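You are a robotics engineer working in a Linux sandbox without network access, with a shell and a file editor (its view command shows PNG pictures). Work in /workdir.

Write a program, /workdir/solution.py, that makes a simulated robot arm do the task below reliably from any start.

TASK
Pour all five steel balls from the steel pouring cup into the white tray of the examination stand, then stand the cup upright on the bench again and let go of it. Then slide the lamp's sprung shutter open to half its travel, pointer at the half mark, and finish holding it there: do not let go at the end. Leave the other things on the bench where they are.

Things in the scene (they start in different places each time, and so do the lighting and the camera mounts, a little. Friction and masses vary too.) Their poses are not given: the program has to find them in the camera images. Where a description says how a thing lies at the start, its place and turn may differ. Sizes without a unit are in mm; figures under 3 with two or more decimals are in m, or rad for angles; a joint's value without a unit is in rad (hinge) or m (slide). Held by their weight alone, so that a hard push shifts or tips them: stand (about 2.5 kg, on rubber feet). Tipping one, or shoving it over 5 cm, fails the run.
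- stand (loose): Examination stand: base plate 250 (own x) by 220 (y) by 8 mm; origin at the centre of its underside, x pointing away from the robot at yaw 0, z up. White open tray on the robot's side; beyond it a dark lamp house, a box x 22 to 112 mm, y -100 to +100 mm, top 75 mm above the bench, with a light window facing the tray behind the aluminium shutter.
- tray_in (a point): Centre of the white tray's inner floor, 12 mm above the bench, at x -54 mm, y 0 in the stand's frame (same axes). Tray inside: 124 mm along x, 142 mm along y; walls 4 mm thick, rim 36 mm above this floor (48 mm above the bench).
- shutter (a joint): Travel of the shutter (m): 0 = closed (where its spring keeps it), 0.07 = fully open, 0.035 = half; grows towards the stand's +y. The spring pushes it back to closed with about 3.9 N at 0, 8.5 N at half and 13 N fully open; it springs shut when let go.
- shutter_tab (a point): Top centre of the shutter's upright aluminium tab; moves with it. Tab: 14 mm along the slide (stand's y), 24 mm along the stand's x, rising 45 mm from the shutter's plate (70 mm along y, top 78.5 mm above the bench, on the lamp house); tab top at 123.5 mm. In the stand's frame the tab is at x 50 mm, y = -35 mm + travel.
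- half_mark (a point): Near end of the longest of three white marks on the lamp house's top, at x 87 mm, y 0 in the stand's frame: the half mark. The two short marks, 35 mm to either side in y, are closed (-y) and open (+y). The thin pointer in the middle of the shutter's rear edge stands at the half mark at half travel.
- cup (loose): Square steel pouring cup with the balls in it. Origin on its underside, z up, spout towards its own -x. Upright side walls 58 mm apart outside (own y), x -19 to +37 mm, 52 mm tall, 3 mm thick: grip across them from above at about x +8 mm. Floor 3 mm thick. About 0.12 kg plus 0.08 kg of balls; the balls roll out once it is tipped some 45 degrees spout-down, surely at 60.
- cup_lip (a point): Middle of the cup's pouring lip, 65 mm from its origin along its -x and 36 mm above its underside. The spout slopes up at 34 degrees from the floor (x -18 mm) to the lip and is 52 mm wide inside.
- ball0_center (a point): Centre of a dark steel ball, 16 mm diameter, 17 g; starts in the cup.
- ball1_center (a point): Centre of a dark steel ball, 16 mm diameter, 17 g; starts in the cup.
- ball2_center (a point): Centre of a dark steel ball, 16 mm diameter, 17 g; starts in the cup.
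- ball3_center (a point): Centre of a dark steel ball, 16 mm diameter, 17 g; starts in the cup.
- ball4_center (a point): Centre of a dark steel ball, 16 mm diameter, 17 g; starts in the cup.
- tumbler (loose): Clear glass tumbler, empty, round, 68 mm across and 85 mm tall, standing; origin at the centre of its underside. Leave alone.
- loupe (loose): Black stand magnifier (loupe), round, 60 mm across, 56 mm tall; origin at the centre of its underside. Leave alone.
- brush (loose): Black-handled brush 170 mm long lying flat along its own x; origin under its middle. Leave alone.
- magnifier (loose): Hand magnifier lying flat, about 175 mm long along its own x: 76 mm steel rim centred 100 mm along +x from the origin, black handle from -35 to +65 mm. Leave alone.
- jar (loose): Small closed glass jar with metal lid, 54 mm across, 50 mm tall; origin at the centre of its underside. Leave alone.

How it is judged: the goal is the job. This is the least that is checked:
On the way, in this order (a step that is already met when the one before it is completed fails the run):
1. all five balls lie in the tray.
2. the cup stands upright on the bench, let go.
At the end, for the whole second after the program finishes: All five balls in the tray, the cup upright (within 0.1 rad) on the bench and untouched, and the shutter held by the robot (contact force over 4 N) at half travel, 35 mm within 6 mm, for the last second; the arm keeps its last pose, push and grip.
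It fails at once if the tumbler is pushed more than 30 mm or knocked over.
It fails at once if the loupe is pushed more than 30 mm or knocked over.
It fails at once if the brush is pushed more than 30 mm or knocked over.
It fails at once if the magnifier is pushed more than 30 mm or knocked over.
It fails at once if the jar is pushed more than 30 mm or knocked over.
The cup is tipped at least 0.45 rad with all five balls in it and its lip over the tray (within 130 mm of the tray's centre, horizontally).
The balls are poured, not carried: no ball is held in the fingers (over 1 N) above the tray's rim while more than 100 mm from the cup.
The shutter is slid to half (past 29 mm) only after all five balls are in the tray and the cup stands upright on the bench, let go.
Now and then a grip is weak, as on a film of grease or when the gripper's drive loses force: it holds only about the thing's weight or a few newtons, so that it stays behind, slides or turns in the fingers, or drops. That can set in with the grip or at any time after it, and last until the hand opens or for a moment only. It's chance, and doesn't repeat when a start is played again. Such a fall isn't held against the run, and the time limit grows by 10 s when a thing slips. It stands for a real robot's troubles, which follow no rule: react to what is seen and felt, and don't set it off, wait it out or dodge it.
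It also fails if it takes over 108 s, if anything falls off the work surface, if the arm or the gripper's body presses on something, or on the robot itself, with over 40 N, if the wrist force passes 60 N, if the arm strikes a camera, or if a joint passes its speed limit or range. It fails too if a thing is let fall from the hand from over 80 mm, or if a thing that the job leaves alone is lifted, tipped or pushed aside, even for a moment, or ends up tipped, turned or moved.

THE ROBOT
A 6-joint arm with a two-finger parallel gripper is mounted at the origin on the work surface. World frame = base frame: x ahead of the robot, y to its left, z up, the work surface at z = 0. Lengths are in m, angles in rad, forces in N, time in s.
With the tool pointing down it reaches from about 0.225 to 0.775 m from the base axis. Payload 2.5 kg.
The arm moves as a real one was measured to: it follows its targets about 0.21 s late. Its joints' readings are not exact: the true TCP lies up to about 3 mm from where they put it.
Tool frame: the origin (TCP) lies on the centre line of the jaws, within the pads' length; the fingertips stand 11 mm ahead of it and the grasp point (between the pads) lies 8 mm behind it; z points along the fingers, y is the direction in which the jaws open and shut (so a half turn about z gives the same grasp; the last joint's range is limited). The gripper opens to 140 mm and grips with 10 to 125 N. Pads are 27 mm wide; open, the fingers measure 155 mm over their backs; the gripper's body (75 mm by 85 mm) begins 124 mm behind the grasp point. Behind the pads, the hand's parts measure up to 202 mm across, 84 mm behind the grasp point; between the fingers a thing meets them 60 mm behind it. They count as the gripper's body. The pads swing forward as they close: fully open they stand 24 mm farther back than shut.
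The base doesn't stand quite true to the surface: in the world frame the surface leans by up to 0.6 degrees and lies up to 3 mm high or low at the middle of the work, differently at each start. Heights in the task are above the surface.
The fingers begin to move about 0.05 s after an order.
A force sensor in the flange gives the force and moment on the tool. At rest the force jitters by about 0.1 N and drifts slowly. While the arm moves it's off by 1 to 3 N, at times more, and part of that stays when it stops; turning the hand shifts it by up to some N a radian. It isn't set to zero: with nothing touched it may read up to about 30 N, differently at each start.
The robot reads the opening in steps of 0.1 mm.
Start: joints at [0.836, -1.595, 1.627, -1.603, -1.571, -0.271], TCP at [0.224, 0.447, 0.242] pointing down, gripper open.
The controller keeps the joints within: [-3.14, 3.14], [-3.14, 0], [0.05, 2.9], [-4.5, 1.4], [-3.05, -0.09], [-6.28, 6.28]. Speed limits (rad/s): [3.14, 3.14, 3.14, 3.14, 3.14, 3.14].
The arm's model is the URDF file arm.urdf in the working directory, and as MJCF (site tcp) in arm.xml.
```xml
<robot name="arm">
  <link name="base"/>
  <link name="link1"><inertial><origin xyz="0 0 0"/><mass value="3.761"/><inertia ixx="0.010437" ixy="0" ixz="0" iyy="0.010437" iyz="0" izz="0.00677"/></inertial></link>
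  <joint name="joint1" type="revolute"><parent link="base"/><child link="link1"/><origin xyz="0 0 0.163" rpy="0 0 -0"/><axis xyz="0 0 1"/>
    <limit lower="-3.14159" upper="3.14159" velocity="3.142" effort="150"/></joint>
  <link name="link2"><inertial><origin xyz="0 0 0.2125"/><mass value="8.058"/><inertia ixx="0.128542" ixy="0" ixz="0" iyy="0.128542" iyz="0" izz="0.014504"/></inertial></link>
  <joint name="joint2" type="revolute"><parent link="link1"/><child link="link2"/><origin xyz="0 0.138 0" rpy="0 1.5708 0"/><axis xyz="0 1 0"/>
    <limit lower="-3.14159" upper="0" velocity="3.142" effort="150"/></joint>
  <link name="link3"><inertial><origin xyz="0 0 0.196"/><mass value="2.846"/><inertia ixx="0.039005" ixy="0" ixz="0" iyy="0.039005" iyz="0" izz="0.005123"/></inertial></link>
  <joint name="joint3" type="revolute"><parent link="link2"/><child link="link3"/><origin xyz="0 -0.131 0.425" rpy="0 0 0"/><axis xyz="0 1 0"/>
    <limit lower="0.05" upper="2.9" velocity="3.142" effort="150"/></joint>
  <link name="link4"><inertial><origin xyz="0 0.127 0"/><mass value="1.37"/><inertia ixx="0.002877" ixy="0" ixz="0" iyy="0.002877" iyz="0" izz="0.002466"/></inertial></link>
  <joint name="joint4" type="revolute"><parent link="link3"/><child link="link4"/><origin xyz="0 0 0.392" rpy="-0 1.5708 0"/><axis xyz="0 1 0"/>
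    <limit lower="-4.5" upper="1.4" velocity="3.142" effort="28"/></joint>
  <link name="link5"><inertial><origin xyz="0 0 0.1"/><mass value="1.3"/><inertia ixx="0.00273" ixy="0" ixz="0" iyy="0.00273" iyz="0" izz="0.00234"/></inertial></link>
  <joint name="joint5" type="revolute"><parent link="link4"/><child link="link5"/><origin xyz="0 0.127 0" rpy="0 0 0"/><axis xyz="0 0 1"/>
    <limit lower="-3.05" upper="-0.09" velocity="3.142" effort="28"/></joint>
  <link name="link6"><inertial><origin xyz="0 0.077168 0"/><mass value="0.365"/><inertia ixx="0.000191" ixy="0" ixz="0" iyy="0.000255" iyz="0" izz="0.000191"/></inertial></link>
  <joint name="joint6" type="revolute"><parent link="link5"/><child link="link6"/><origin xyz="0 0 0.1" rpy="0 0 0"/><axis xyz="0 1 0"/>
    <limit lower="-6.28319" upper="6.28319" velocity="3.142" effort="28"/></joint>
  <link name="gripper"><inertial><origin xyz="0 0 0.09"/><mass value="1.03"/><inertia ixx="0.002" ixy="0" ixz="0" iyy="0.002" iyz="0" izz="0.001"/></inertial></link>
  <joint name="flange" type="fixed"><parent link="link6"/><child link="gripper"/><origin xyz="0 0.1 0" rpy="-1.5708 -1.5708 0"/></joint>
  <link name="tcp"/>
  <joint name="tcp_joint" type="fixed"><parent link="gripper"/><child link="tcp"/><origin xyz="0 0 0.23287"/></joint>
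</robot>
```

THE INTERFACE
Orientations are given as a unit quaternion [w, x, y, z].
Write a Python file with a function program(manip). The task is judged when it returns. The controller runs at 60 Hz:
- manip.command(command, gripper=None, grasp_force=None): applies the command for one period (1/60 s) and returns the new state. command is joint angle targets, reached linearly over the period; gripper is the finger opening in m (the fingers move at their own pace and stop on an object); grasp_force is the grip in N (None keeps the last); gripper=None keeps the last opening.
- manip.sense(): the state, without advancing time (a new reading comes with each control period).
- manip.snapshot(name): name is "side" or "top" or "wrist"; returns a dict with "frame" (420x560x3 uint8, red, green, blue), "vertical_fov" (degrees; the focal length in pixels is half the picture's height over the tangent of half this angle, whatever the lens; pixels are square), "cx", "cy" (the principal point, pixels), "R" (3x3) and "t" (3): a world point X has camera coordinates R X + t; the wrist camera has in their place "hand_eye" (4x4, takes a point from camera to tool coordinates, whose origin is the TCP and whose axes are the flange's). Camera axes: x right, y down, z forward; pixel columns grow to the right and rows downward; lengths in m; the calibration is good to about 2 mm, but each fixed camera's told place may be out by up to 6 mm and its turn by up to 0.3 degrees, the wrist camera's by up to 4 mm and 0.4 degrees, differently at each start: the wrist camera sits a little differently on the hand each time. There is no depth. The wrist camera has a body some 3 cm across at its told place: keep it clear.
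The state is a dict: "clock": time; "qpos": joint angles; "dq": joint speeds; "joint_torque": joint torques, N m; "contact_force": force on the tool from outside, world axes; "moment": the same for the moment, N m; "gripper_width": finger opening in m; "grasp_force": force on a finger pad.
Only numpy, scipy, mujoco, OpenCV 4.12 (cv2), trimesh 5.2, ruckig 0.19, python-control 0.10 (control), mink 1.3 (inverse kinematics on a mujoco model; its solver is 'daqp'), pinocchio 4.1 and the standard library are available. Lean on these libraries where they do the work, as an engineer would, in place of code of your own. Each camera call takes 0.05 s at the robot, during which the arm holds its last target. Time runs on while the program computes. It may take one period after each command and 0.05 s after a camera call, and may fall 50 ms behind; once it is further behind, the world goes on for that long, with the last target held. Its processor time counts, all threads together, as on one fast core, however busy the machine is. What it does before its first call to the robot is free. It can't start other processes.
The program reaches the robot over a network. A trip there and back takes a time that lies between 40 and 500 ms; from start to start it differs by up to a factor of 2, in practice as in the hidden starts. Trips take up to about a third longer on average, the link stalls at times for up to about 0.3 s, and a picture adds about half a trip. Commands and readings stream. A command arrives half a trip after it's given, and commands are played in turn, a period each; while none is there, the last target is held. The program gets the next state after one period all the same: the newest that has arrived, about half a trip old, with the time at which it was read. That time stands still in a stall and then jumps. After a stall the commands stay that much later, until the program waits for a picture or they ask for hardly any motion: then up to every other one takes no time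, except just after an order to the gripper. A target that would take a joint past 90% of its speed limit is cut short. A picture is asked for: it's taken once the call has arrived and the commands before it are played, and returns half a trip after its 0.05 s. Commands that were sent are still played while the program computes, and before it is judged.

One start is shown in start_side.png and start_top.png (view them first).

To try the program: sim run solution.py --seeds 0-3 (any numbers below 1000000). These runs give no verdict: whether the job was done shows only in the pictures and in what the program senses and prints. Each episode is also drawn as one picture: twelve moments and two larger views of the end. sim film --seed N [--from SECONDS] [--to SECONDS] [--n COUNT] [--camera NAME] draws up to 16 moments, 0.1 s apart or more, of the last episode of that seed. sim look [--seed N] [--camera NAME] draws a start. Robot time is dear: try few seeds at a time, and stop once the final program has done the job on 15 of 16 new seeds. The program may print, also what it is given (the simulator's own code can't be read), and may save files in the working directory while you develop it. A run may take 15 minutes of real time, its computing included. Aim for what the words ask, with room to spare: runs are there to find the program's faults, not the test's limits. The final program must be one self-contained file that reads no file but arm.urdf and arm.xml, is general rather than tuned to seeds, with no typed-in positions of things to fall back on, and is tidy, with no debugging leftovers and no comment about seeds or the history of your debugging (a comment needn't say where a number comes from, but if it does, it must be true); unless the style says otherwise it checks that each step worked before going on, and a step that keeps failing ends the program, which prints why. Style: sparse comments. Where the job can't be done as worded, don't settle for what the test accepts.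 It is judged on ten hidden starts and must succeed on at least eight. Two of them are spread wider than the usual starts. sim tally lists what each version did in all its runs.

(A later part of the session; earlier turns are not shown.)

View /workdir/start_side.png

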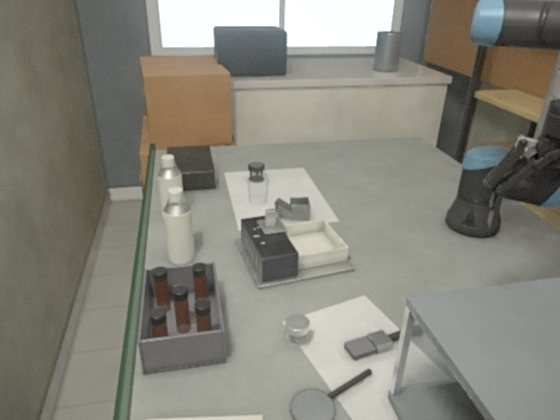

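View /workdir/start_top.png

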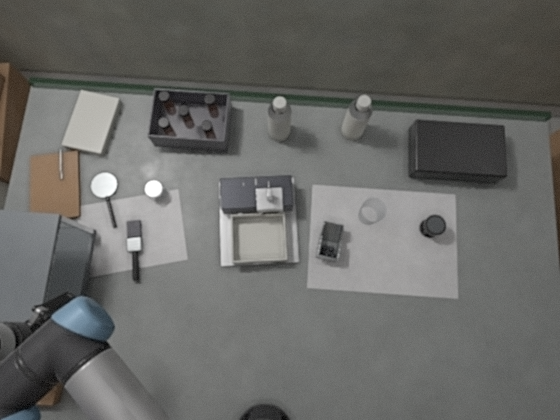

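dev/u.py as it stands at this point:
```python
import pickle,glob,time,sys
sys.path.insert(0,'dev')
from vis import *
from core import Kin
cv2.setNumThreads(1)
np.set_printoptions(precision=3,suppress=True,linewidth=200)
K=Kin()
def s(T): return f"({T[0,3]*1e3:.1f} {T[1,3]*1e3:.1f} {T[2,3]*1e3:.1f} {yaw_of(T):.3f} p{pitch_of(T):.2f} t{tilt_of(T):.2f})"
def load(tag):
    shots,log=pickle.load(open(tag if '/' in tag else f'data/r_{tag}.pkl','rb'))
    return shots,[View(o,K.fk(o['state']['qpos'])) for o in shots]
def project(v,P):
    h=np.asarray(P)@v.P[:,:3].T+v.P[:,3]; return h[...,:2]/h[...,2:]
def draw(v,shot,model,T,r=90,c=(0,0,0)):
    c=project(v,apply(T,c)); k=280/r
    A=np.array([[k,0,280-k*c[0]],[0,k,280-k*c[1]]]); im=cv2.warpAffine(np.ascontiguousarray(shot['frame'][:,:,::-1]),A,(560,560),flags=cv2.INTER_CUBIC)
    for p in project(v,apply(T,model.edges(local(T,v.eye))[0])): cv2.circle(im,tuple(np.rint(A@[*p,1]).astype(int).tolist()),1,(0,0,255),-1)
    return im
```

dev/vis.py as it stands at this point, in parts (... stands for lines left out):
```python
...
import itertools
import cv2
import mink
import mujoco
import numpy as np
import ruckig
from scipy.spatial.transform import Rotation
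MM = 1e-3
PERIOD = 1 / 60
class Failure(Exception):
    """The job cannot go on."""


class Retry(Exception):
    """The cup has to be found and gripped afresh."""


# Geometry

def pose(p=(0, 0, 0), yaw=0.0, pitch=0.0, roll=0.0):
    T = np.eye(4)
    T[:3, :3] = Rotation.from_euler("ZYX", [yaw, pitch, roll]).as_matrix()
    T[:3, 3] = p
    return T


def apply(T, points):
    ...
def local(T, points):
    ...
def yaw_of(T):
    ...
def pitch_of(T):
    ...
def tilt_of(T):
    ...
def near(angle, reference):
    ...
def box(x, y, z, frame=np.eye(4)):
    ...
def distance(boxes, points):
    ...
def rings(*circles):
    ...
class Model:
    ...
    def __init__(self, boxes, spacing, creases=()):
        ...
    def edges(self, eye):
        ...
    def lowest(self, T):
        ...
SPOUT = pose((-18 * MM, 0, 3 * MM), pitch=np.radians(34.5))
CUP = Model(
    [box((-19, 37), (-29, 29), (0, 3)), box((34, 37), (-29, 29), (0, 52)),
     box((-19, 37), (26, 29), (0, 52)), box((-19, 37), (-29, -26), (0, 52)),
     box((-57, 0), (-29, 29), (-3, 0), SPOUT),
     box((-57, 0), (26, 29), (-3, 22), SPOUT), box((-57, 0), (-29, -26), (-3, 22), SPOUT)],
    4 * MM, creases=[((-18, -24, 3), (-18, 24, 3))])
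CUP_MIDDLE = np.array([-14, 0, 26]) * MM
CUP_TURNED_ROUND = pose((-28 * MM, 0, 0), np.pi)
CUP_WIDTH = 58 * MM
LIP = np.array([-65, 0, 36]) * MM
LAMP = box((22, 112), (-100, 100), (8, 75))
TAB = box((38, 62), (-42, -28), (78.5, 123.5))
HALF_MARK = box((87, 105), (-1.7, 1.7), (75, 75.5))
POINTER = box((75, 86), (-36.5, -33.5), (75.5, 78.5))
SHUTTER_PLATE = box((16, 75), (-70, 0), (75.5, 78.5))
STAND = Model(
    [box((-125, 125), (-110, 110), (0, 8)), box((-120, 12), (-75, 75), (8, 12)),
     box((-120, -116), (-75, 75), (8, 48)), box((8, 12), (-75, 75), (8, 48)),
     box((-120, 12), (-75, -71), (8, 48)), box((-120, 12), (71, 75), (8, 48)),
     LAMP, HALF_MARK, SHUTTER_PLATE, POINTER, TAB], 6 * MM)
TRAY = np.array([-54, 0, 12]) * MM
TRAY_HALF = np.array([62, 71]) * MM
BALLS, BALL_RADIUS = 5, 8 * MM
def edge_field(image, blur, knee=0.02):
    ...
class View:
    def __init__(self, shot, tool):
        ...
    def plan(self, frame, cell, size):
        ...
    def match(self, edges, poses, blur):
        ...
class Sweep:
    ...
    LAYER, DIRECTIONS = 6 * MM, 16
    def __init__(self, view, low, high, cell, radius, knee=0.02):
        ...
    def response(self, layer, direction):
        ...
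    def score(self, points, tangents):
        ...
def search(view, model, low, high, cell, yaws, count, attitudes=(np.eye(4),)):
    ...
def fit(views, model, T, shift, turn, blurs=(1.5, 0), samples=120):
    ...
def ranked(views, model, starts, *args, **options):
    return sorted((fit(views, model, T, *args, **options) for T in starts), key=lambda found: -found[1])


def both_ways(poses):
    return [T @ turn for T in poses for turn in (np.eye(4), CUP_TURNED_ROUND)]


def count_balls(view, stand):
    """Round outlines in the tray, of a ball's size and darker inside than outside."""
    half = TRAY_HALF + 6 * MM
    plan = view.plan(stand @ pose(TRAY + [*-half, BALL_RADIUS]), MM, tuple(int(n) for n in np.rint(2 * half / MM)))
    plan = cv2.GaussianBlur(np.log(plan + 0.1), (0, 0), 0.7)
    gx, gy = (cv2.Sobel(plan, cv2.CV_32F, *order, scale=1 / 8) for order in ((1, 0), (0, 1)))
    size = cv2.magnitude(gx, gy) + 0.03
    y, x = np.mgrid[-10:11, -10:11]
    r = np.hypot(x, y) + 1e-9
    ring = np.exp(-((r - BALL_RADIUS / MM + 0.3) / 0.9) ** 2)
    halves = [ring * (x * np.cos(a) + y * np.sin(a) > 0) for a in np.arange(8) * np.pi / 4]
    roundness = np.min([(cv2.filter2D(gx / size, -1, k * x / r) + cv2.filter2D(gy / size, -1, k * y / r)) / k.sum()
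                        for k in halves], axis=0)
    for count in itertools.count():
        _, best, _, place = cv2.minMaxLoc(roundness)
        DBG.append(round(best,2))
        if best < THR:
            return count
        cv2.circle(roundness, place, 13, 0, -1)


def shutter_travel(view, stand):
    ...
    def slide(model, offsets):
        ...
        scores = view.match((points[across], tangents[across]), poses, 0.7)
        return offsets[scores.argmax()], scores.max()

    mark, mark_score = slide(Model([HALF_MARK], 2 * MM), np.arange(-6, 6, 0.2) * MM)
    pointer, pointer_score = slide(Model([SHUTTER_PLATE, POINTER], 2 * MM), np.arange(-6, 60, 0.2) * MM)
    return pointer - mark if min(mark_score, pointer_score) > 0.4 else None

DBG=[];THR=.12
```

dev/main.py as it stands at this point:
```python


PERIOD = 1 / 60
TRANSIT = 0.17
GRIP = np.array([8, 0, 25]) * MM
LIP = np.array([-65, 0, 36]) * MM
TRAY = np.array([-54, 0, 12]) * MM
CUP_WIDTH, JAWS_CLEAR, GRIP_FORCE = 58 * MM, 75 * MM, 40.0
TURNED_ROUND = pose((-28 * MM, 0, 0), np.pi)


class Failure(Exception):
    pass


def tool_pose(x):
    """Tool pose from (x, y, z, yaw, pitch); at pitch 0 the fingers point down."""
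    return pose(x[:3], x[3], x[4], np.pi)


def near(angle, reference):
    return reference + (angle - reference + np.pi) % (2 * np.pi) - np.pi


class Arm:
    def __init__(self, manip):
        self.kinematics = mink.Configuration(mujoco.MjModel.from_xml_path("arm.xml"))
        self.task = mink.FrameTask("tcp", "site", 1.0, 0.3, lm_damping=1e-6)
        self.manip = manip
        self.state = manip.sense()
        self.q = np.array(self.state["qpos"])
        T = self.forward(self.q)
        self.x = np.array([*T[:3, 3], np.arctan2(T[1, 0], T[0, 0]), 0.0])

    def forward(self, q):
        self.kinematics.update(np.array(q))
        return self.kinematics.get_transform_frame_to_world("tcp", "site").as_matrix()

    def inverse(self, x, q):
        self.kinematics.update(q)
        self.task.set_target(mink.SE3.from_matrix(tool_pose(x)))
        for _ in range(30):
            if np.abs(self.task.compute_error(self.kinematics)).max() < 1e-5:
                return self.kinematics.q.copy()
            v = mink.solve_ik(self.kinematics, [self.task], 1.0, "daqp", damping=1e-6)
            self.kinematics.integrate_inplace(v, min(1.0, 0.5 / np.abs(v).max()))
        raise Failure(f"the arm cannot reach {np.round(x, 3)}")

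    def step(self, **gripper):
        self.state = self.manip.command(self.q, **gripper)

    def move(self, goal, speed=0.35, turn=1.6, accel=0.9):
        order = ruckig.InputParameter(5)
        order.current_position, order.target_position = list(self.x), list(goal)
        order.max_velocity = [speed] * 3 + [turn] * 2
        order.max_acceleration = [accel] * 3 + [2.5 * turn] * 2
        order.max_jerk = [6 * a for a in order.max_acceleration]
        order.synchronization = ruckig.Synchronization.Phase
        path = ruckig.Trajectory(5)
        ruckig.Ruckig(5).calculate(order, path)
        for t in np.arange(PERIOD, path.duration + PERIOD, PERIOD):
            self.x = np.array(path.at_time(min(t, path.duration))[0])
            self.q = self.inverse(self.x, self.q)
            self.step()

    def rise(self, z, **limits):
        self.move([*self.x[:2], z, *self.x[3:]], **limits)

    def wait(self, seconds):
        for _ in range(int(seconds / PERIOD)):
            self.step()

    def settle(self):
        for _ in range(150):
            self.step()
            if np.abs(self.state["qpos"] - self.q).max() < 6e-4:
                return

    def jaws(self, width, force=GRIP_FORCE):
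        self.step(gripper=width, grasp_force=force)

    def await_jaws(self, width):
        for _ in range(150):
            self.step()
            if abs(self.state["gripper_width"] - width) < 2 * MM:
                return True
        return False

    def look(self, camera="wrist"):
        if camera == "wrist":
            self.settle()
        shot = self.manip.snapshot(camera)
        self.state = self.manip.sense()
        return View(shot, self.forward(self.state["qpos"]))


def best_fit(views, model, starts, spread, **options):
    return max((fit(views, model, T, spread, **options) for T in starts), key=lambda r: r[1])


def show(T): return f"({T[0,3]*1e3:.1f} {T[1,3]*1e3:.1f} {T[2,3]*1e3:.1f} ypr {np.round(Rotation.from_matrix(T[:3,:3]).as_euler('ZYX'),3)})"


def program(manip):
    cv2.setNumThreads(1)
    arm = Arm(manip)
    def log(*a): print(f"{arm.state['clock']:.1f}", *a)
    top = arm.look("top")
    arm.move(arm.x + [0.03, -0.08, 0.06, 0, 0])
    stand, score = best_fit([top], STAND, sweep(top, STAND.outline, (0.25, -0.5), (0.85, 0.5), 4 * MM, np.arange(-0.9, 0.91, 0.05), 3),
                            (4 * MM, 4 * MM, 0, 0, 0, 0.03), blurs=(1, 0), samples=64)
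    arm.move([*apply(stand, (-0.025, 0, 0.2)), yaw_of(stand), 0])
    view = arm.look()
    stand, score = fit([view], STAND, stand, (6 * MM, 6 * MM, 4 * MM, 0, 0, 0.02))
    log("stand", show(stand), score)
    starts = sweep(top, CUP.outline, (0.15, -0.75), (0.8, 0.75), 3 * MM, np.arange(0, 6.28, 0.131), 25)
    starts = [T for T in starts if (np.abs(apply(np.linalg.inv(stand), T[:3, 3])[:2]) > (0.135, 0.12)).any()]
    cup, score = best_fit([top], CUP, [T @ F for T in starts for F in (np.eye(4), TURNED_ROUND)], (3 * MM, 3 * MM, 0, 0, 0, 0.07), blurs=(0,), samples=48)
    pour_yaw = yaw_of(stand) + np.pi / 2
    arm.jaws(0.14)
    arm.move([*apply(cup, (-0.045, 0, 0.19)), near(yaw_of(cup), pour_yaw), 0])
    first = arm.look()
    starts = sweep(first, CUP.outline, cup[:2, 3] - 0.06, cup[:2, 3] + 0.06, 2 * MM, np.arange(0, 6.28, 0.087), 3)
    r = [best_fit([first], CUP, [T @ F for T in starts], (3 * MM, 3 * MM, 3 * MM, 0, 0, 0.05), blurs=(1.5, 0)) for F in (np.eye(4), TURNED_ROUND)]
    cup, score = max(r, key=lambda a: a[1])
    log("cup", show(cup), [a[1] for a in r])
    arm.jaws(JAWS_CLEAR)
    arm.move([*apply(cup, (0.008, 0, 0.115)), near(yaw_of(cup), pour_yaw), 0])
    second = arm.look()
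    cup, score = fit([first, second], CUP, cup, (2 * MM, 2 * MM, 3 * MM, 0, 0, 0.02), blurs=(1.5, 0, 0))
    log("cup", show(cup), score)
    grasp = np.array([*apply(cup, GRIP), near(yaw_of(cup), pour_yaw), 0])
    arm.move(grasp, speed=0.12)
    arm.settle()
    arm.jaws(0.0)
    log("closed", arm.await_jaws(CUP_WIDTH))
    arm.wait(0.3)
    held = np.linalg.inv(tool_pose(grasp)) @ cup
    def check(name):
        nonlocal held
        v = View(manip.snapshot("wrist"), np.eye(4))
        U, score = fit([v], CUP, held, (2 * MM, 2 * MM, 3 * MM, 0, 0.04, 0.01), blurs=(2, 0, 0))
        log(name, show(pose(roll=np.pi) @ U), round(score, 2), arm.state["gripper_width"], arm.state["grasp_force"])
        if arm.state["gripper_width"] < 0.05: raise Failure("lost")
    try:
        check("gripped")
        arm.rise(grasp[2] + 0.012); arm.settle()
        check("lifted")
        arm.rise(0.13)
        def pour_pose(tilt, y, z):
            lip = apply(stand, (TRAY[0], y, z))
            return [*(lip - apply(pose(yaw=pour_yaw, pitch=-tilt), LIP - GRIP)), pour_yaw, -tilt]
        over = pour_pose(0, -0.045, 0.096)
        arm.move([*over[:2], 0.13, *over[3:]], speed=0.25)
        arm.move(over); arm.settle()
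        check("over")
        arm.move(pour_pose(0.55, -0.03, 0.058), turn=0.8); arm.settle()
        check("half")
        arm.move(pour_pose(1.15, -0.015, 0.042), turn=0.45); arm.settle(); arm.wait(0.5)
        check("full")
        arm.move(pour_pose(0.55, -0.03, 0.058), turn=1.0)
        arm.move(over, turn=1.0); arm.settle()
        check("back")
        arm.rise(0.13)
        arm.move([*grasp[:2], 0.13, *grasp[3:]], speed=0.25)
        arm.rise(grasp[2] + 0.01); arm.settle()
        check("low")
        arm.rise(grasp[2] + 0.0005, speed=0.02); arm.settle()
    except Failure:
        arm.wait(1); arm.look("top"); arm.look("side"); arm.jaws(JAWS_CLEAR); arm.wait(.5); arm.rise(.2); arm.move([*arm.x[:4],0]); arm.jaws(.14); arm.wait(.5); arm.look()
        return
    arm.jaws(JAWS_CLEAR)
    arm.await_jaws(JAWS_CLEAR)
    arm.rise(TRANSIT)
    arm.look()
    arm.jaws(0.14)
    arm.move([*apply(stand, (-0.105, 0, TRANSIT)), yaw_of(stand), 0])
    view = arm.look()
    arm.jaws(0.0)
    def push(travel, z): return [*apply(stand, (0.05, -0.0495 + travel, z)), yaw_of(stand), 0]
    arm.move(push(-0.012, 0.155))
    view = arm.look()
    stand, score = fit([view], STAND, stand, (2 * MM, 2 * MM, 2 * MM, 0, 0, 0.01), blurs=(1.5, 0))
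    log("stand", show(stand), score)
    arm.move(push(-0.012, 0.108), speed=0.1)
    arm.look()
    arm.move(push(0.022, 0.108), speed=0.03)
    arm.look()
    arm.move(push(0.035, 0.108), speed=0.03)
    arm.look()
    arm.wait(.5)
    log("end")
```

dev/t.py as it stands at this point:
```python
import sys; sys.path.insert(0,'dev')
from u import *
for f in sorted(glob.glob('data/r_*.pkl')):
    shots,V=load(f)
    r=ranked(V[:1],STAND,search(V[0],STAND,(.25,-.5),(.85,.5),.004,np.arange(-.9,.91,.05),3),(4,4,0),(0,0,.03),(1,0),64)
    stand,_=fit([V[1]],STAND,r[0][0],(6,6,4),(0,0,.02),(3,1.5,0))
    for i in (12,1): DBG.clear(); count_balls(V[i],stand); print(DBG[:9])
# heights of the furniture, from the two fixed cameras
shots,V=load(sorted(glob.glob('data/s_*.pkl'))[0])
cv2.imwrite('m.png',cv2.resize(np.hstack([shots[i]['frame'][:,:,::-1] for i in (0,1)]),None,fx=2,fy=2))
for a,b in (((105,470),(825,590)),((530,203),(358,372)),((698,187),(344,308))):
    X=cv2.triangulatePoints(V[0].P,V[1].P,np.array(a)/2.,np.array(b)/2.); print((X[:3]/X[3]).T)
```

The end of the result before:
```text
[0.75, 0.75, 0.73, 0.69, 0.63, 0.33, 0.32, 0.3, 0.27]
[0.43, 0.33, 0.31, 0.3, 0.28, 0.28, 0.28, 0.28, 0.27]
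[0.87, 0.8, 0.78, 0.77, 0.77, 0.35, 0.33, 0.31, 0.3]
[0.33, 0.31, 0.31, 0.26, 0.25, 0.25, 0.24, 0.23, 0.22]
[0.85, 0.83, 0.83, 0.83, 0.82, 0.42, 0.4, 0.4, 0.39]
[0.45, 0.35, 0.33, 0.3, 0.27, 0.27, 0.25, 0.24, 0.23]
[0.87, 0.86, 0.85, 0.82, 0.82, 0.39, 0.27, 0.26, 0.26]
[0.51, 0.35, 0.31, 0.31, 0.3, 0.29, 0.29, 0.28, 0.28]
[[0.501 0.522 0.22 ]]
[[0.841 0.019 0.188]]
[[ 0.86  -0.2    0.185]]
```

```bash
cd /workdir; python - <<'E'
s=open('dev/vis.py').read()
s=s.replace("\nDBG=[];THR=.12\n","").replace("        DBG.append(round(best,2))\n","").replace("best < THR","best < 0.5")
s=s.replace('''def count_balls(''','''def ball_darkness(view, cup):
    """How dark the back of the cup looks, from 0 to 1."""
    return 1 - min(view.plan(cup @ pose(np.array([6, -18, 16]) * MM), 3 * MM, (8, 13)).mean(), 1)


def rank_full_cups(views, starts, *args, **options):
    found = ranked(views, CUP, both_ways(starts), *args, **options)
    return sorted(found, key=lambda f: -f[1] - 0.3 * ball_darkness(views[0], f[0]))


def find_round_things(views, stand, cup):
    """The loupe and the tumbler as (centre, radius, height), if they are to be seen about the cup."""
    things, middle = [], apply(cup, CUP_MIDDLE)[:2]
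    low, high = np.minimum(middle, stand[:2, 3]) - 0.22, np.maximum(middle, stand[:2, 3]) + [0.22, 0]
    for radius, height, edges, knee in ((30 * MM, 56 * MM, rings((28, 56), (22, 56)), 0.05),
                                        (34 * MM, 85 * MM, rings((34, 85), (33, 85), (28, 3)), 0.004)):
        sweeps = [Sweep(view, low, high, 2 * MM, radius, knee) for view in views]
        fixed, *close = [sweep.score(*edges) for sweep in sweeps]
        score = cv2.dilate(fixed, np.ones((9, 9))) + cv2.dilate(np.max(close, axis=0), np.ones((3, 3)))
        places = sweeps[0].places.reshape(-1, 2)
        free = (np.abs(local(stand, np.pad(places, ((0, 0), (0, 1))))[:, :2]) > (0.145, 0.13)).any(1)
        for other in [middle] + [thing[0] for thing in things]:
            free &= np.linalg.norm(places - other, axis=1) > 0.06
        score = score.ravel() * free
        if score.max() > 0.65:
            things.append((places[score.argmax()], radius, height))
    return things


def cup_in_hand(x, z, pitch):
    """Pose of the cup in the tool frame, with the TCP at its (x, 0, z) and the cup pitched against the tool."""
    return pose(pitch=-pitch, roll=np.pi) @ pose((-x, 0, -z))


def find_grip(view, last):
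    """The (x, z, pitch) of the cup between the fingers, and how well it matches; the view is in the tool frame."""
    slides = np.array([pose((-x * MM, 0, -z * MM)) for x in range(-16, 44, 4) for z in range(20, 66, 3)])
    starts = []
    for pitch in np.arange(-0.9, 1.35, 0.1):
        poses = cup_in_hand(0, 0, pitch) @ slides
        scores = view.match(CUP.edges(local(poses[len(poses) // 2], view.eye)), poses, 2)
        starts.append((scores.max(), poses[scores.argmax()]))
    starts = [T for _, T in sorted(starts, key=lambda s: -s[0])[:3]]
    options = dict(shift=(2, 2, 2), turn=(0, 0.04, 0.01), samples=80)
    T, score = fit([view], CUP, cup_in_hand(*last), **options)
    other, other_score = ranked([view], CUP, starts, **options)[0]
    if other_score > score + 0.03:
        T, score = other, other_score
    x, _, z = local(T, np.zeros(3))
    return np.array([x, z, pitch_of(pose(roll=np.pi) @ T)]), score


def count_balls(''')
open('dev/vis.py','w').write(s)
E
cat > dev/main.py <<'E'


# Motion. A tool pose is (x, y, z, yaw, pitch, roll); with pitch and roll at 0 the fingers point down.

def tool_frame(x):
    return pose(x[:3], x[3], x[4], x[5] + np.pi)


def tool_pose(T, yaw_near):
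    yaw, pitch, roll = Rotation.from_matrix((T @ pose(roll=np.pi))[:3, :3]).as_euler("ZYX")
    return np.array([*T[:3, 3], near(yaw, yaw_near), pitch, roll])


def hand_points(opening):
    """Points on the pads, finger links, body and camera, in the tool frame."""
    w = opening / MM / 2
    lines = [((w, 8), (w, -54)), ((w + 8, 8), (w + 8, -46)), ((w + 8, -46), (w + 31, -64)),
             ((w + 31, -72), (68, -140))]
    fingers = [(x, side * y, z) for a, b in lines for y, z in np.linspace(a, b, 12)
               for x in (-13.5, 0, 13.5) for side in (-1, 1)]
    body = list(itertools.product((-38, 0, 38), (-43, 0, 43), (-132, -180, -230)))
    return np.array(fingers + body + [(90, 0, -198)]) * MM


class Arm:
    def __init__(self, manip):
        self.kinematics = mink.Configuration(mujoco.MjModel.from_xml_path("arm.xml"))
        self.task = mink.FrameTask("tcp", "site", 1.0, 0.3, lm_damping=1e-6)
        self.manip = manip
        self.state = manip.sense()
        self.q = np.array(self.state["qpos"])
        self.x = tool_pose(self.tool(), 0.0)
        self.carrying = False

    def tool(self):
        self.kinematics.update(np.array(self.state["qpos"]))
        return self.kinematics.get_transform_frame_to_world("tcp", "site").as_matrix()

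    def inverse(self, x, q):
        self.kinematics.update(q)
        self.task.set_target(mink.SE3.from_matrix(tool_frame(x)))
        for _ in range(40):
            if np.abs(self.task.compute_error(self.kinematics)).max() < 1e-5:
                return self.kinematics.q.copy()
            v = mink.solve_ik(self.kinematics, [self.task], 1.0, "daqp", damping=1e-6)
            self.kinematics.integrate_inplace(v, 0.5 / max(np.abs(v).max(), 0.5))
        raise Failure(f"the arm cannot reach {np.round(x, 3)}")

    def step(self, **gripper):
        self.state = self.manip.command(self.q, **gripper)

    def force(self):
        return np.array(self.state["contact_force"])

    def dropped(self):
        return self.carrying and self.state["gripper_width"] < CUP_WIDTH - 6 * MM

    def follow(self, path, speed=0.35, turn=1.7, guard=np.inf):
        """Runs along path(0..1). Brakes and returns False if the force changes by more than guard."""
        n = 12
        xs, qs = [path(s) for s in np.linspace(0, 1, n + 1)], [self.q]
        for x in xs[1:]:
            qs.append(self.inverse(x, qs[-1]))
        dx = np.diff(xs, axis=0)
        seconds = n * max(np.linalg.norm(dx[:, :3], axis=1).max() / speed, np.abs(dx[:, 3:]).max() / turn,
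                          np.abs(np.diff(qs, axis=0)).max() / 2.1, 1e-4)
        order, output, generator = ruckig.InputParameter(1), ruckig.OutputParameter(1), ruckig.Ruckig(1, PERIOD)
        order.current_position, order.target_position = [0.0], [seconds]
        order.max_velocity, order.max_acceleration, order.max_jerk = [1.0], [2.8], [18.0]
        baseline, clear, fell_from, working = self.force(), True, None, True
        while working:
            working = generator.update(order, output) == ruckig.Result.Working
            output.pass_to_input(order)
            self.x = path(min(output.new_position[0] / seconds, 1.0))
            self.q = self.inverse(self.x, self.q)
            self.step()
            if fell_from is None and self.dropped():
                fell_from = self.tool()
            clear = clear and np.linalg.norm(self.force() - baseline) < guard
            if fell_from is not None or not clear:
                order.control_interface = ruckig.ControlInterface.Velocity
        if fell_from is not None:
            raise Dropped(fell_from)
        return clear

    def move(self, goal, **limits):
        start = self.x.copy()
        return self.follow(lambda s: start + s * (goal - start), **limits)

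    def to_height(self, z, **limits):
        return self.move(np.array([*self.x[:2], z, *self.x[3:]]), **limits)

    def wait(self, seconds):
        for _ in range(int(seconds / PERIOD)):
            self.step()

    def settle(self):
        """Waits until the joints have arrived, or have come to rest against a load."""
        start = self.state["clock"]
        for _ in range(150):
            self.step()
            if np.abs(self.state["qpos"] - self.q).max() < 6e-4:
                return
            if self.state["clock"] - start > 1.2 and np.abs(self.state["dq"]).max() < 0.01:
                return

    def jaws(self, width):
        self.step(gripper=width, grasp_force=GRIP_FORCE)

    def await_jaws(self, low, high):
        for _ in range(150):
            self.step()
            if low < self.state["gripper_width"] < high:
                return True
        return False

    def look(self):
        self.settle()
        shot = self.manip.snapshot("wrist")
        self.state = self.manip.sense()
        return View(shot, self.tool())

    def look_in_hand(self):
        shot = self.manip.snapshot("wrist")
        self.state = self.manip.sense()
        return View(shot, np.eye(4))


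# The job

GRIP = np.array([8 * MM, 26 * MM, 0.0])
GRIP_FORCE = 25.0
WIDE_OPEN = 140 * MM
SURVEY_HEIGHT, TRAVEL_HEIGHT, HOVER_HEIGHT = 0.24, 0.17, 0.145
CARRY_CLEARANCE = 0.1
HALF_TRAVEL = 35 * MM
GOOD_MATCH, POOR_MATCH = 0.47, 0.3
# (tilt, lip's y and z in the stand's frame): the whole cup stays inside the tray's outline.
POUR = [(0.0, -48 * MM, 92 * MM), (0.55, -44 * MM, 48 * MM), (1.15, -30 * MM, 39 * MM)]


def wrapped(angle):
    """The yaw among angle's whole turns that leaves the last joint room for the whole job."""
    return near(angle, 1.4)


class Job:
    def __init__(self, manip):
        self.arm = Arm(manip)
        self.top = View(manip.snapshot("top"), None)
        self.stand = self.cup = self.home = self.grip = self.seen = self.opening = None
        self.overview, self.things, self.poured = None, [], False

    def say(self, text):
        print(f"{self.arm.state['clock']:5.1f} s  {text}")

    def run(self):
        self.find_cup(self.find_stand())
        self.deliver_balls()
        self.hold_shutter()

    def look_down_on(self, T, point, height, yaw=None):
        """Looks with the point, given in the frame T, in the clear part of the picture ahead of the fingers."""
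        yaw = wrapped(yaw_of(T) if yaw is None else yaw)
        xy = apply(T, point)[:2] - 0.035 * np.array([np.cos(yaw), np.sin(yaw)])
        self.arm.jaws(WIDE_OPEN)
        self.arm.move(np.array([*xy * min(1, 0.73 / np.linalg.norm(xy)), height, yaw, 0, 0]))
        return self.arm.look()

    def find_stand(self):
        self.arm.to_height(self.arm.x[2] + 0.04)
        starts = search(self.top, STAND, (0.25, -0.5), (0.85, 0.5), 4 * MM, np.arange(-1.0, 1.01, 0.05), 3)
        for guess, _ in ranked([self.top], STAND, starts, (4, 4, 0), (0, 0, 0.03), (1, 0), 64):
            view = self.look_down_on(guess, (0, 0, 0), 0.21)
            self.stand, score = fit([view], STAND, guess, (6, 6, 4), (0, 0, 0.02), (3, 1.5, 0), 160)
            if score > GOOD_MATCH:
                self.say(f"stand at {self.stand[:3, 3].round(3)}, yaw {yaw_of(self.stand):.2f}, match {score:.2f}")
                return view
        raise Failure("the stand was not found")

    def find_cup(self, stand_view):
        yaws = np.radians(np.arange(0, 360, 7.5))
        starts = [T for T in search(self.top, CUP, (0.15, -0.72), (0.78, 0.72), 3 * MM, yaws, 40)
                  if distance(STAND.boxes[:1], local(self.stand, T[:3, 3])) > 15 * MM]
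        guesses = [T for T, _ in rank_full_cups([self.top], starts, (3, 3, 0), (0, 0, 0.07), (0,), 48)]
        for _ in range(4):
            view = self.look_down_on(guesses[0], CUP_MIDDLE, SURVEY_HEIGHT)
            xy = guesses[0][:2, 3]
            starts = search(view, CUP, xy - 0.08, xy + 0.08, 2 * MM, yaws, 3)
            cup, score = rank_full_cups([view], starts, (3, 3, 3), (0, 0, 0.05))[0]
            if score > GOOD_MATCH:
                self.say(f"cup at {cup[:3, 3].round(3)}, yaw {yaw_of(cup):.2f}, match {score:.2f}")
                self.cup, self.overview = cup, view
                self.things = find_round_things([self.top, stand_view, view], self.stand, cup)
                return
            guesses = [T for T in guesses if np.linalg.norm(T[:2, 3] - xy) > 0.06] or guesses
        raise Failure("the cup was not found")

    def find_cup_again(self):
        """Searches about self.cup for a cup that may have fallen and may be leaning on something."""
        attitudes = [pose(pitch=p, roll=r) for p in (0, -0.3, -0.6, -0.9, 0.3, 0.6) for r in (0, -0.35, 0.35)]
        attitudes = [pose((0, 0, 8 * MM - CUP.lowest(T))) @ T for T in attitudes]
        yaw = yaw_of(self.cup)
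        for height, reach, turn in ((0.19, 0.11, 0.9), (SURVEY_HEIGHT, 0.17, np.pi)):
            view = self.look_down_on(self.cup, CUP_MIDDLE, height)
            xy = self.cup[:2, 3]
            starts = search(view, CUP, xy - reach, xy + reach, 3 * MM, yaw + np.arange(-turn, turn, 0.13), 2, attitudes)
            found = ranked([view], CUP, starts, (3, 3, 8), (0.12, 0.12, 0.05), (2, 1), 64)
            cup, score = ranked([view], CUP, [T for T, _ in found[:6]], (2, 2, 5), (0.06, 0.06, 0.03), samples=200)[0]
            if score > GOOD_MATCH - 0.07:
                self.say(f"cup now at {cup[:3, 3].round(3)}, tilt {tilt_of(cup):.2f}, match {score:.2f}")
                self.cup, self.overview = cup, view
                return
        raise Failure("the cup was not found again, or lies on its side")

    def clearance(self, points):
        """Least distance of the points from the bench and stand, and from the round things."""
        in_stand = local(self.stand, points)
        solid = min(distance(STAND.boxes, in_stand).min(), in_stand[:, 2].min())
        loose = [np.maximum(np.linalg.norm(points[:, :2] - centre, axis=1) - radius, points[:, 2] - height).min()
                 for centre, radius, height in self.things]
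        return solid, min(loose, default=1.0)

    def plan_grasp(self):
        """The grip and opening nearest to the usual ones for which the hand clears everything on its way in."""
        lean = pitch_of(self.cup)
        over_balls = (np.abs(local(self.stand, self.cup[:3, 3]) - TRAY)[:2] < TRAY_HALF + 0.02).all()
        options = []
        for up, along, upright, opening in itertools.product((0, 5, 10, 16, 22), (0, -10, 10), (0, 0.5, 1), (76, 69)):
            if abs(lean) > 0.15 or not upright:
                grip = GRIP + [along * MM, (up + 4 * over_balls) * MM, upright * lean]
                cost = up + abs(along) + 30 * abs(grip[2]) + (76 - opening) + 60 * max(abs(lean - grip[2]) - 0.6, 0)
                options.append((cost, grip, opening * MM))
        best = (np.inf, None)
        for cost, grip, opening in sorted(options, key=lambda option: option[0]):
            if cost > best[0]:
                break
            tool, hand = self.cup @ np.linalg.inv(cup_in_hand(*grip)), hand_points(opening)
            solid, loose = self.clearance(apply(tool, np.vstack([hand - (0, 0, back) for back in (0, 0.025, 0.05)])))
            cost += (10 * max(4 * MM - solid, 0) + 3 * max(9 * MM - loose, 0)) / MM
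            if solid > 0 and cost < best[0]:
                best = (cost, (tool_pose(tool, wrapped(yaw_of(self.cup))), grip, opening))
        if best[1] is None:
            raise Failure("there is no room for the fingers beside the cup")
        grasp, self.grip, self.opening = best[1]
        ready = grasp - [*0.05 * tool_frame(grasp)[:3, 2], 0, 0, 0]
        self.arm.jaws(self.opening)
        return grasp, ready, np.array([*ready[:2], max(HOVER_HEIGHT, ready[2]), *ready[3:]])

    def pick_up(self):
        arm = self.arm
        arm.move(self.plan_grasp()[2])
        views = [self.overview, arm.look()]
        lean = 0.0 if self.home is None else 0.04
        self.cup, score = ranked(views, CUP, both_ways([self.cup]), (2, 2, 3), (lean, lean, 0.02), (1.5, 0, 0), 160)[0]
        if score < GOOD_MATCH - 0.1:
            raise Retry(f"the cup is not where it seemed (match {score:.2f})")
        if self.home is None:
            self.home = self.cup
        grasp, ready, hover = self.plan_grasp()
        arm.move(hover)
        if not arm.await_jaws(self.opening - 2 * MM, self.opening + 2 * MM):
            raise Retry("the fingers did not open")
        if not (arm.move(ready, speed=0.15, guard=12) and arm.move(grasp, speed=0.06, guard=12)):
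            arm.move(ready)
            raise Retry("the hand met something on its way down")
        arm.settle()
        arm.jaws(0.0)
        gripped = arm.await_jaws(0, CUP_WIDTH + 2 * MM)
        arm.wait(0.25)
        self.seen, score = find_grip(arm.look_in_hand(), self.grip)
        if not gripped or abs(arm.state["gripper_width"] - CUP_WIDTH) > 3 * MM or score < POOR_MATCH:
            self.let_go()
            raise Retry("the fingers did not close on the cup's sides")
        if self.differ(self.seen, self.grip):
            self.grip = self.seen
        arm.carrying = True
        arm.to_height(grasp[2] + 15 * MM, speed=0.1)
        arm.settle()
        if self.slipped():
            slid = np.clip(self.cup_now()[2, 3] - self.cup[2, 3], 0, 15 * MM)
            arm.to_height(arm.x[2] - max(slid - 3 * MM, 0), speed=0.05)
            self.let_go()
            raise Retry("the grip did not hold the cup")

    @staticmethod
    def differ(a, b):
        return np.linalg.norm((a - b)[:2]) > 5 * MM or abs(a[2] - b[2]) > 0.1

    def cup_now(self):
        return tool_frame(self.arm.x) @ cup_in_hand(*self.grip)

    def slipped(self):
        """Looks at the cup between the fingers, and takes note if it has moved or the fingers have gone slack."""
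        seen, score = find_grip(self.arm.look_in_hand(), self.seen)
        if self.arm.dropped() or score < POOR_MATCH:
            raise Dropped(self.arm.tool())
        if self.differ(seen, self.seen):
            self.say(f"the cup moved in the fingers by {(seen - self.seen).round(3)}")
            self.grip = self.seen = seen
            return True
        return self.arm.state["grasp_force"] < 0.3 * GRIP_FORCE

    def let_go(self):
        arm = self.arm
        arm.settle()
        self.cup, arm.carrying = self.cup_now(), False
        arm.jaws(self.opening)
        if not arm.await_jaws(self.opening - 3 * MM, np.inf):
            raise Failure("the fingers do not open")
        arm.wait(0.2)
        if abs(arm.x[4]) + abs(arm.x[5]) > 0.1:
            arm.move(arm.x - [*0.05 * tool_frame(arm.x)[:3, 2], 0, 0, 0], speed=0.15)
        arm.to_height(max(arm.x[2], TRAVEL_HEIGHT))

    def holding_over(self, spot, gap):
        """Tool pose for the cup over a spot, as upright as a modest lean of the hand makes it, gap above it."""
        base = np.array([9 * MM, 0, 0])
        cup = pose(yaw=yaw_of(spot), pitch=self.grip[2] - np.clip(self.grip[2], -0.4, 0.4))
        cup[:3, 3] = [*(apply(spot, base) - apply(cup, base))[:2], spot[2, 3] + gap - CUP.lowest(cup)]
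        return tool_pose(cup @ np.linalg.inv(cup_in_hand(*self.grip)), wrapped(yaw_of(spot)))

    def pouring_cup(self, tilt, y, z):
        return self.stand @ pose((TRAY[0], y, z), np.pi / 2, -tilt) @ pose(-LIP)

    def tip_to(self, stage, **limits):
        self.arm.move(tool_pose(self.pouring_cup(*stage) @ np.linalg.inv(cup_in_hand(*self.grip)), self.arm.x[3]),
                      **limits)

    def carry_to(self, spot):
        """Lifts the cup clear and takes it over the spot on a curve that passes round the lamp and other things."""
        arm = self.arm
        goal = self.holding_over(spot, self.stand[2, 3] + CARRY_CLEARANCE - spot[2, 3])
        arm.to_height(max(goal[2], arm.x[2]), speed=0.25)
        start = arm.x.copy()

        def curve(s, bulge):
            return start + s * (goal - start) + 4 * s * (1 - s) * np.pad(bulge, (0, 4))

        outline = np.array([(x, y) for x in (-74, -40, 0, 30) for y in (-37, 0, 37)]) * MM
        s = np.linspace(0, 1, 25)[:, None]

        def cost(bulge):
            xs = curve(s, bulge)
            turned = np.exp(1j * xs[:, 3:4]) * (outline @ (1, 1j))
            xy = xs[:, None, :2] + np.dstack([turned.real, turned.imag])
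            in_stand = local(self.stand, np.pad(xy.reshape(-1, 2), ((0, 0), (0, 1))))[:, :2]
            gaps = [np.linalg.norm(xy - centre, axis=2).min(1) - radius for centre, radius, _ in self.things]
            lamp, tab = (np.linalg.norm(np.maximum(np.abs(in_stand - T[:2, 3]) - half[:2], 0), axis=1)
                         .reshape(len(s), -1).min(1) for T, half in (LAMP, TAB))
            reach = np.linalg.norm(xs[1:-1, :2], axis=1)
            return (np.linalg.norm(np.diff(xs[:, :2], axis=0), axis=1).sum()
                    + 2 * np.maximum(0.025 - np.array(gaps + [lamp]), 0).sum()
                    + 200 * np.maximum(0.035 - tab, 0).sum()
                    + 200 * np.maximum(np.abs(reach - 0.52) - 0.24, 0).sum())

        bulge = min(itertools.product(np.arange(-0.21, 0.22, 0.03), repeat=2), key=cost)
        arm.follow(lambda s: curve(s, bulge), speed=0.3)

    def put_down(self, spot):
        arm = self.arm
        for _ in range(3):
            arm.move(self.holding_over(spot, 0.035), speed=0.2, turn=0.8, guard=15)
            if not self.slipped():
                break
        # A grip that was measured after a slip is less exact than the one the cup was picked up with.
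        arm.move(self.holding_over(spot, (3 if self.grip is self.seen else 0.7) * MM), speed=0.05, guard=10)
        self.let_go()

    def pour(self):
        arm = self.arm
        over_tray = self.pouring_cup(*POUR[0])
        tray_floor = over_tray @ pose((0, 0, TRAY[2] + LIP[2] - POUR[0][2] + 2 * MM))
        if np.linalg.norm((self.cup_now() - over_tray)[:2, 3]) > 0.04:
            self.carry_to(over_tray)
        else:
            arm.to_height(arm.x[2] + max(self.stand[2, 3] + 0.056 - CUP.lowest(self.cup_now()), 0), speed=0.2)
        for stage in POUR[:2]:
            self.tip_to(stage, speed=0.2, turn=0.9)
            if self.slipped():
                self.put_down(tray_floor)
                raise Retry("the cup slipped before the pour")
        self.tip_to(POUR[2], turn=0.5)
        arm.settle()
        arm.wait(0.5)
        if self.slipped():
            self.poured = pitch_of(self.cup_now()) < -1.0
            arm.to_height(arm.x[2] + 0.04, speed=0.15)
        else:
            self.poured = True
        self.level()

    def level(self):
        """Turns the cup upright well above the tray, following it if it moves in the fingers meanwhile."""
        over_tray = self.pouring_cup(*POUR[0])
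        for _ in range(3):
            self.arm.move(self.holding_over(over_tray, 0.025), speed=0.2, turn=1.1)
            if not self.slipped():
                return

    def cup_stands(self):
        view = self.arm.look()
        cup, score = fit([view], CUP, self.home, (4, 4, 3), (0.03, 0.03, 0.04), (3, 1.5, 0))
        return score > GOOD_MATCH and tilt_of(cup) < 0.2 and abs(cup[2, 3] - self.home[2, 3]) < 0.012

    def balls_in_tray(self):
        count = 0
        for yaw in (0, 0.6):
            view = self.look_down_on(self.stand, TRAY - (0.016, 0, 0), TRAVEL_HEIGHT, yaw_of(self.stand) + yaw)
            stand, _ = fit([view], STAND, self.stand, (2, 2, 2), (0, 0, 0.01))
            count = max(count, count_balls(view, stand))
            if count >= BALLS:
                break
        return count

    def deliver_balls(self):
        arm, empty_pours = self.arm, 0
        for _ in range(6):
            try:
                self.pick_up()
                if not self.poured:
                    self.pour()
                self.carry_to(self.home)
                self.put_down(self.home)
                if not self.poured:
                    raise Retry("the cup turned in the fingers instead of pouring")
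                if not self.cup_stands():
                    raise Retry("the cup does not seem to stand where it was put")
                count = self.balls_in_tray()
                self.say(f"cup back on the bench, {count} balls in the tray")
                if count >= BALLS:
                    return
                empty_pours, self.poured = empty_pours + 1, False
                if empty_pours == 2:
                    raise Failure(f"only {count} balls are in the tray after pouring twice")
            except Dropped as drop:
                self.say("the cup fell from the fingers")
                self.cup, arm.carrying = drop.tool @ cup_in_hand(*self.grip), False
                arm.jaws(self.opening)
                arm.await_jaws(self.opening - 3 * MM, np.inf)
            except Retry as reason:
                self.say(reason)
            arm.to_height(max(arm.x[2], TRAVEL_HEIGHT))
            self.find_cup_again()
        raise Failure("the cup could not be poured and put back in six tries")

    def hold_shutter(self):
        arm = self.arm

        def behind_tab(travel, height):
            """The back of a closed finger, 7.5 mm from the TCP, lies against the tab at this travel."""
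            centre, half = TAB[0][:3, 3], TAB[1]
            point = (centre[0], centre[1] - half[1] - 7.5 * MM + travel, height)
            return np.array([*apply(self.stand, point), wrapped(yaw_of(self.stand)), 0, 0])

        gap, push_height = -12 * MM, 0.106
        arm.jaws(0.0)
        for _ in range(3):
            arm.move(behind_tab(gap, 0.155))
            arm.await_jaws(-np.inf, 2 * MM)
            self.stand, _ = fit([arm.look()], STAND, self.stand, (3, 3, 2), (0, 0, 0.01), (2, 1, 0))
            if arm.move(behind_tab(gap, push_height), speed=0.06, guard=12):
                arm.settle()
                unloaded, push = arm.force(), HALF_TRAVEL
                for _ in range(5):
                    arm.move(behind_tab(push, push_height), speed=0.03, guard=25)
                    travel = shutter_travel(arm.look(), self.stand)
                    if travel is None:
                        continue
                    load = (unloaded - arm.force()) @ self.stand[:3, 1]
                    self.say(f"shutter at {travel / MM:.1f} mm, pushed with {load:.1f} N")
                    if abs(travel - HALF_TRAVEL) < 1 * MM and load > 4:
                        return
                    if abs(travel - HALF_TRAVEL) > 12 * MM:
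                        break
                    push += HALF_TRAVEL - travel
                else:
                    raise Failure("the pointer could not be confirmed at the half mark")
                arm.move(behind_tab(gap, push_height), speed=0.04)
        raise Failure("the shutter does not follow the finger")


def program(manip):
    cv2.setNumThreads(1)
    try:
        Job(manip).run()
        print("done: balls in the tray, cup on the bench, shutter held at half")
    except Failure as reason:
        print(f"stopped: {reason}")
E
python - <<'E'
s=open('/workdir/dev/vis.py').read()
s=s.replace('''

# Geometry''','''

class Dropped(Exception):
    """The cup left the fingers while the tool stood in this frame."""

    def __init__(self, tool):
        super().__init__()
        self.tool = tool


# Geometry''')
open('/workdir/dev/vis.py','w').write(s)
E
cat dev/vis.py dev/main.py > solution.py; cat > dev/t.py <<'E'
import sys; sys.path.insert(0,'dev'); sys.path.insert(0,'.')
from u import *
import solution as S
for f in sorted(glob.glob('data/r_*.pkl')):
    shots,V=load(f); t=time.process_time()
    for i in range(4,11):
        g,sc=find_grip(View(shots[i],np.eye(4)),S.GRIP); print(g*[1e3,1e3,1],round(sc,2),end=' ')
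    print((time.process_time()-t)/7)
E
OMP_NUM_THREADS=1 python dev/t.py; mkdir -p data/old; mv data/r_* data/old; cat solution.py dev/rec.py > dev/run.py; sim run dev/run.py --seeds 4-7
```

```text
[ 8.116 24.757  0.017] 0.64 [ 8.197 25.19   0.016] 0.6 [ 9.028 26.121  0.017] 0.61 [ 8.708 25.699  0.025] 0.63 [ 8.817 25.356  0.015] 0.53 [ 9.006 25.62   0.024] 0.59 [ 8.157 24.642  0.021] 0.57 0.10048923685714285
[ 8.283 25.704  0.013] 0.57 [ 8.22  25.961  0.024] 0.54 [ 8.962 26.277  0.011] 0.66 [ 8.769 27.226  0.027] 0.57 [ 8.47  26.391  0.023] 0.72 [ 8.812 25.609  0.014] 0.66 [ 8.57  26.211  0.021] 0.54 0.11954389371428571
[ 7.903 25.012  0.012] 0.63 [ 7.948 25.246  0.013] 0.58 [ 8.221 25.169  0.018] 0.68 [ 8.515 24.537  0.006] 0.58 [ 8.022 24.524  0.007] 0.71 [ 8.362 25.37   0.022] 0.67 [ 7.906 25.304  0.015] 0.59 0.075831517
[ 8.1   26.151  0.015] 0.57 [ 9.03  27.859  0.026] 0.57 [ 9.136 27.322  0.019] 0.53 [ 8.691 27.42   0.019] 0.61 [ 8.313 26.649  0.005] 0.68 [ 9.581 28.736  0.021] 0.52 [ 8.259 26.131  0.014] 0.57 0.07259418042857144
seed 4: ran (50.3 s, 1.27 s of it while the program computed)
  peaks (forces smoothed over 0.04 s; joint_speed as a share of its limit): {'wrist_N': 9.35, 'joint_speed': 0.36}
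  printed:
      3.6 s  stand at [ 0.558  0.211 -0.002], yaw -0.23, match 0.67
      6.9 s  cup at [ 0.513 -0.307 -0.005], yaw -1.18, match 0.74
     39.2 s  cup back on the bench, 5 balls in the tray
     46.7 s  shutter at 37.6 mm, pushed with 10.1 N
     48.8 s  shutter at 35.2 mm, pushed with 9.0 N
    done: balls in the tray, cup on the bench, shutter held at half
    tag 4fb12
seed 5: ran (44.73 s, 1.34 s of it while the program computed)
  peaks (forces smoothed over 0.04 s; joint_speed as a share of its limit): {'wrist_N': 10.63, 'joint_speed': 0.37}
  printed:
      3.4 s  stand at [ 0.526  0.192 -0.003], yaw -0.13, match 0.69
      6.3 s  cup at [ 0.566 -0.138 -0.007], yaw -0.04, match 0.71
     35.9 s  cup back on the bench, 5 balls in the tray
     43.3 s  shutter at 34.2 mm, pushed with 9.1 N
    done: balls in the tray, cup on the bench, shutter held at half
    tag a1951
seed 6: ran (94.77 s, 3.14 s of it while the program computed)
  peaks (forces smoothed over 0.04 s; joint_speed as a share of its limit): {'wrist_N': 9.09, 'joint_speed': 0.62}
  printed:
      4.1 s  stand at [0.472 0.021 0.004], yaw -0.07, match 0.67
      7.6 s  cup at [ 0.506 -0.316 -0.001], yaw 1.79, match 0.59
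     23.3 s  the cup moved in the fingers by [0.01  0.042 0.246]
     24.7 s  the cup moved in the fingers by [-0.002 -0.005 -0.008]
     29.4 s  the cup slipped before the pour
     31.4 s  cup now at [0.419 0.058 0.016], tilt 0.03, match 0.69
     41.9 s  the cup moved in the fingers by [0.005 0.024 0.112]
     43.0 s  the cup moved in the fingers by [ 0.001 -0.025 -0.062]
     44.3 s  the cup moved in the fingers by [-0.    -0.005 -0.003]
     45.2 s  the cup moved in the fingers by [ 0.     0.011 -0.002]
     48.9 s  the cup slipped before the pour
     50.9 s  cup now at [0.422 0.06  0.018], tilt 0.03, match 0.66
     83.2 s  cup back on the bench, 5 balls in the tray
     91.1 s  shutter at 32.6 mm, pushed with 8.6 N
     93.2 s  shutter at 35.2 mm, pushed with 9.1 N
    done: balls in the tray, cup on the bench, shutter held at half
    tag 928a2
seed 7: ran (50.42 s, 1.47 s of it while the program computed)
  peaks (forces smoothed over 0.04 s; joint_speed as a share of its limit): {'wrist_N': 26.67, 'joint_speed': 0.35}
  printed:
      3.9 s  stand at [0.559 0.086 0.001], yaw -0.15, match 0.71
      7.2 s  cup at [ 0.428 -0.333 -0.006], yaw -0.37, match 0.60
     41.1 s  cup back on the bench, 5 balls in the tray
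     48.9 s  shutter at 34.4 mm, pushed with 8.5 N
    done: balls in the tray, cup on the bench, shutter held at half
    tag 88a41
seed 4 drawn, picture: /workdir/pics/film_17_4.png
seed 5 drawn, picture: /workdir/pics/film_17_5.png
seed 6 drawn, picture: /workdir/pics/film_17_6.png
seed 7 drawn, picture: /workdir/pics/film_17_7.png
4 run
```

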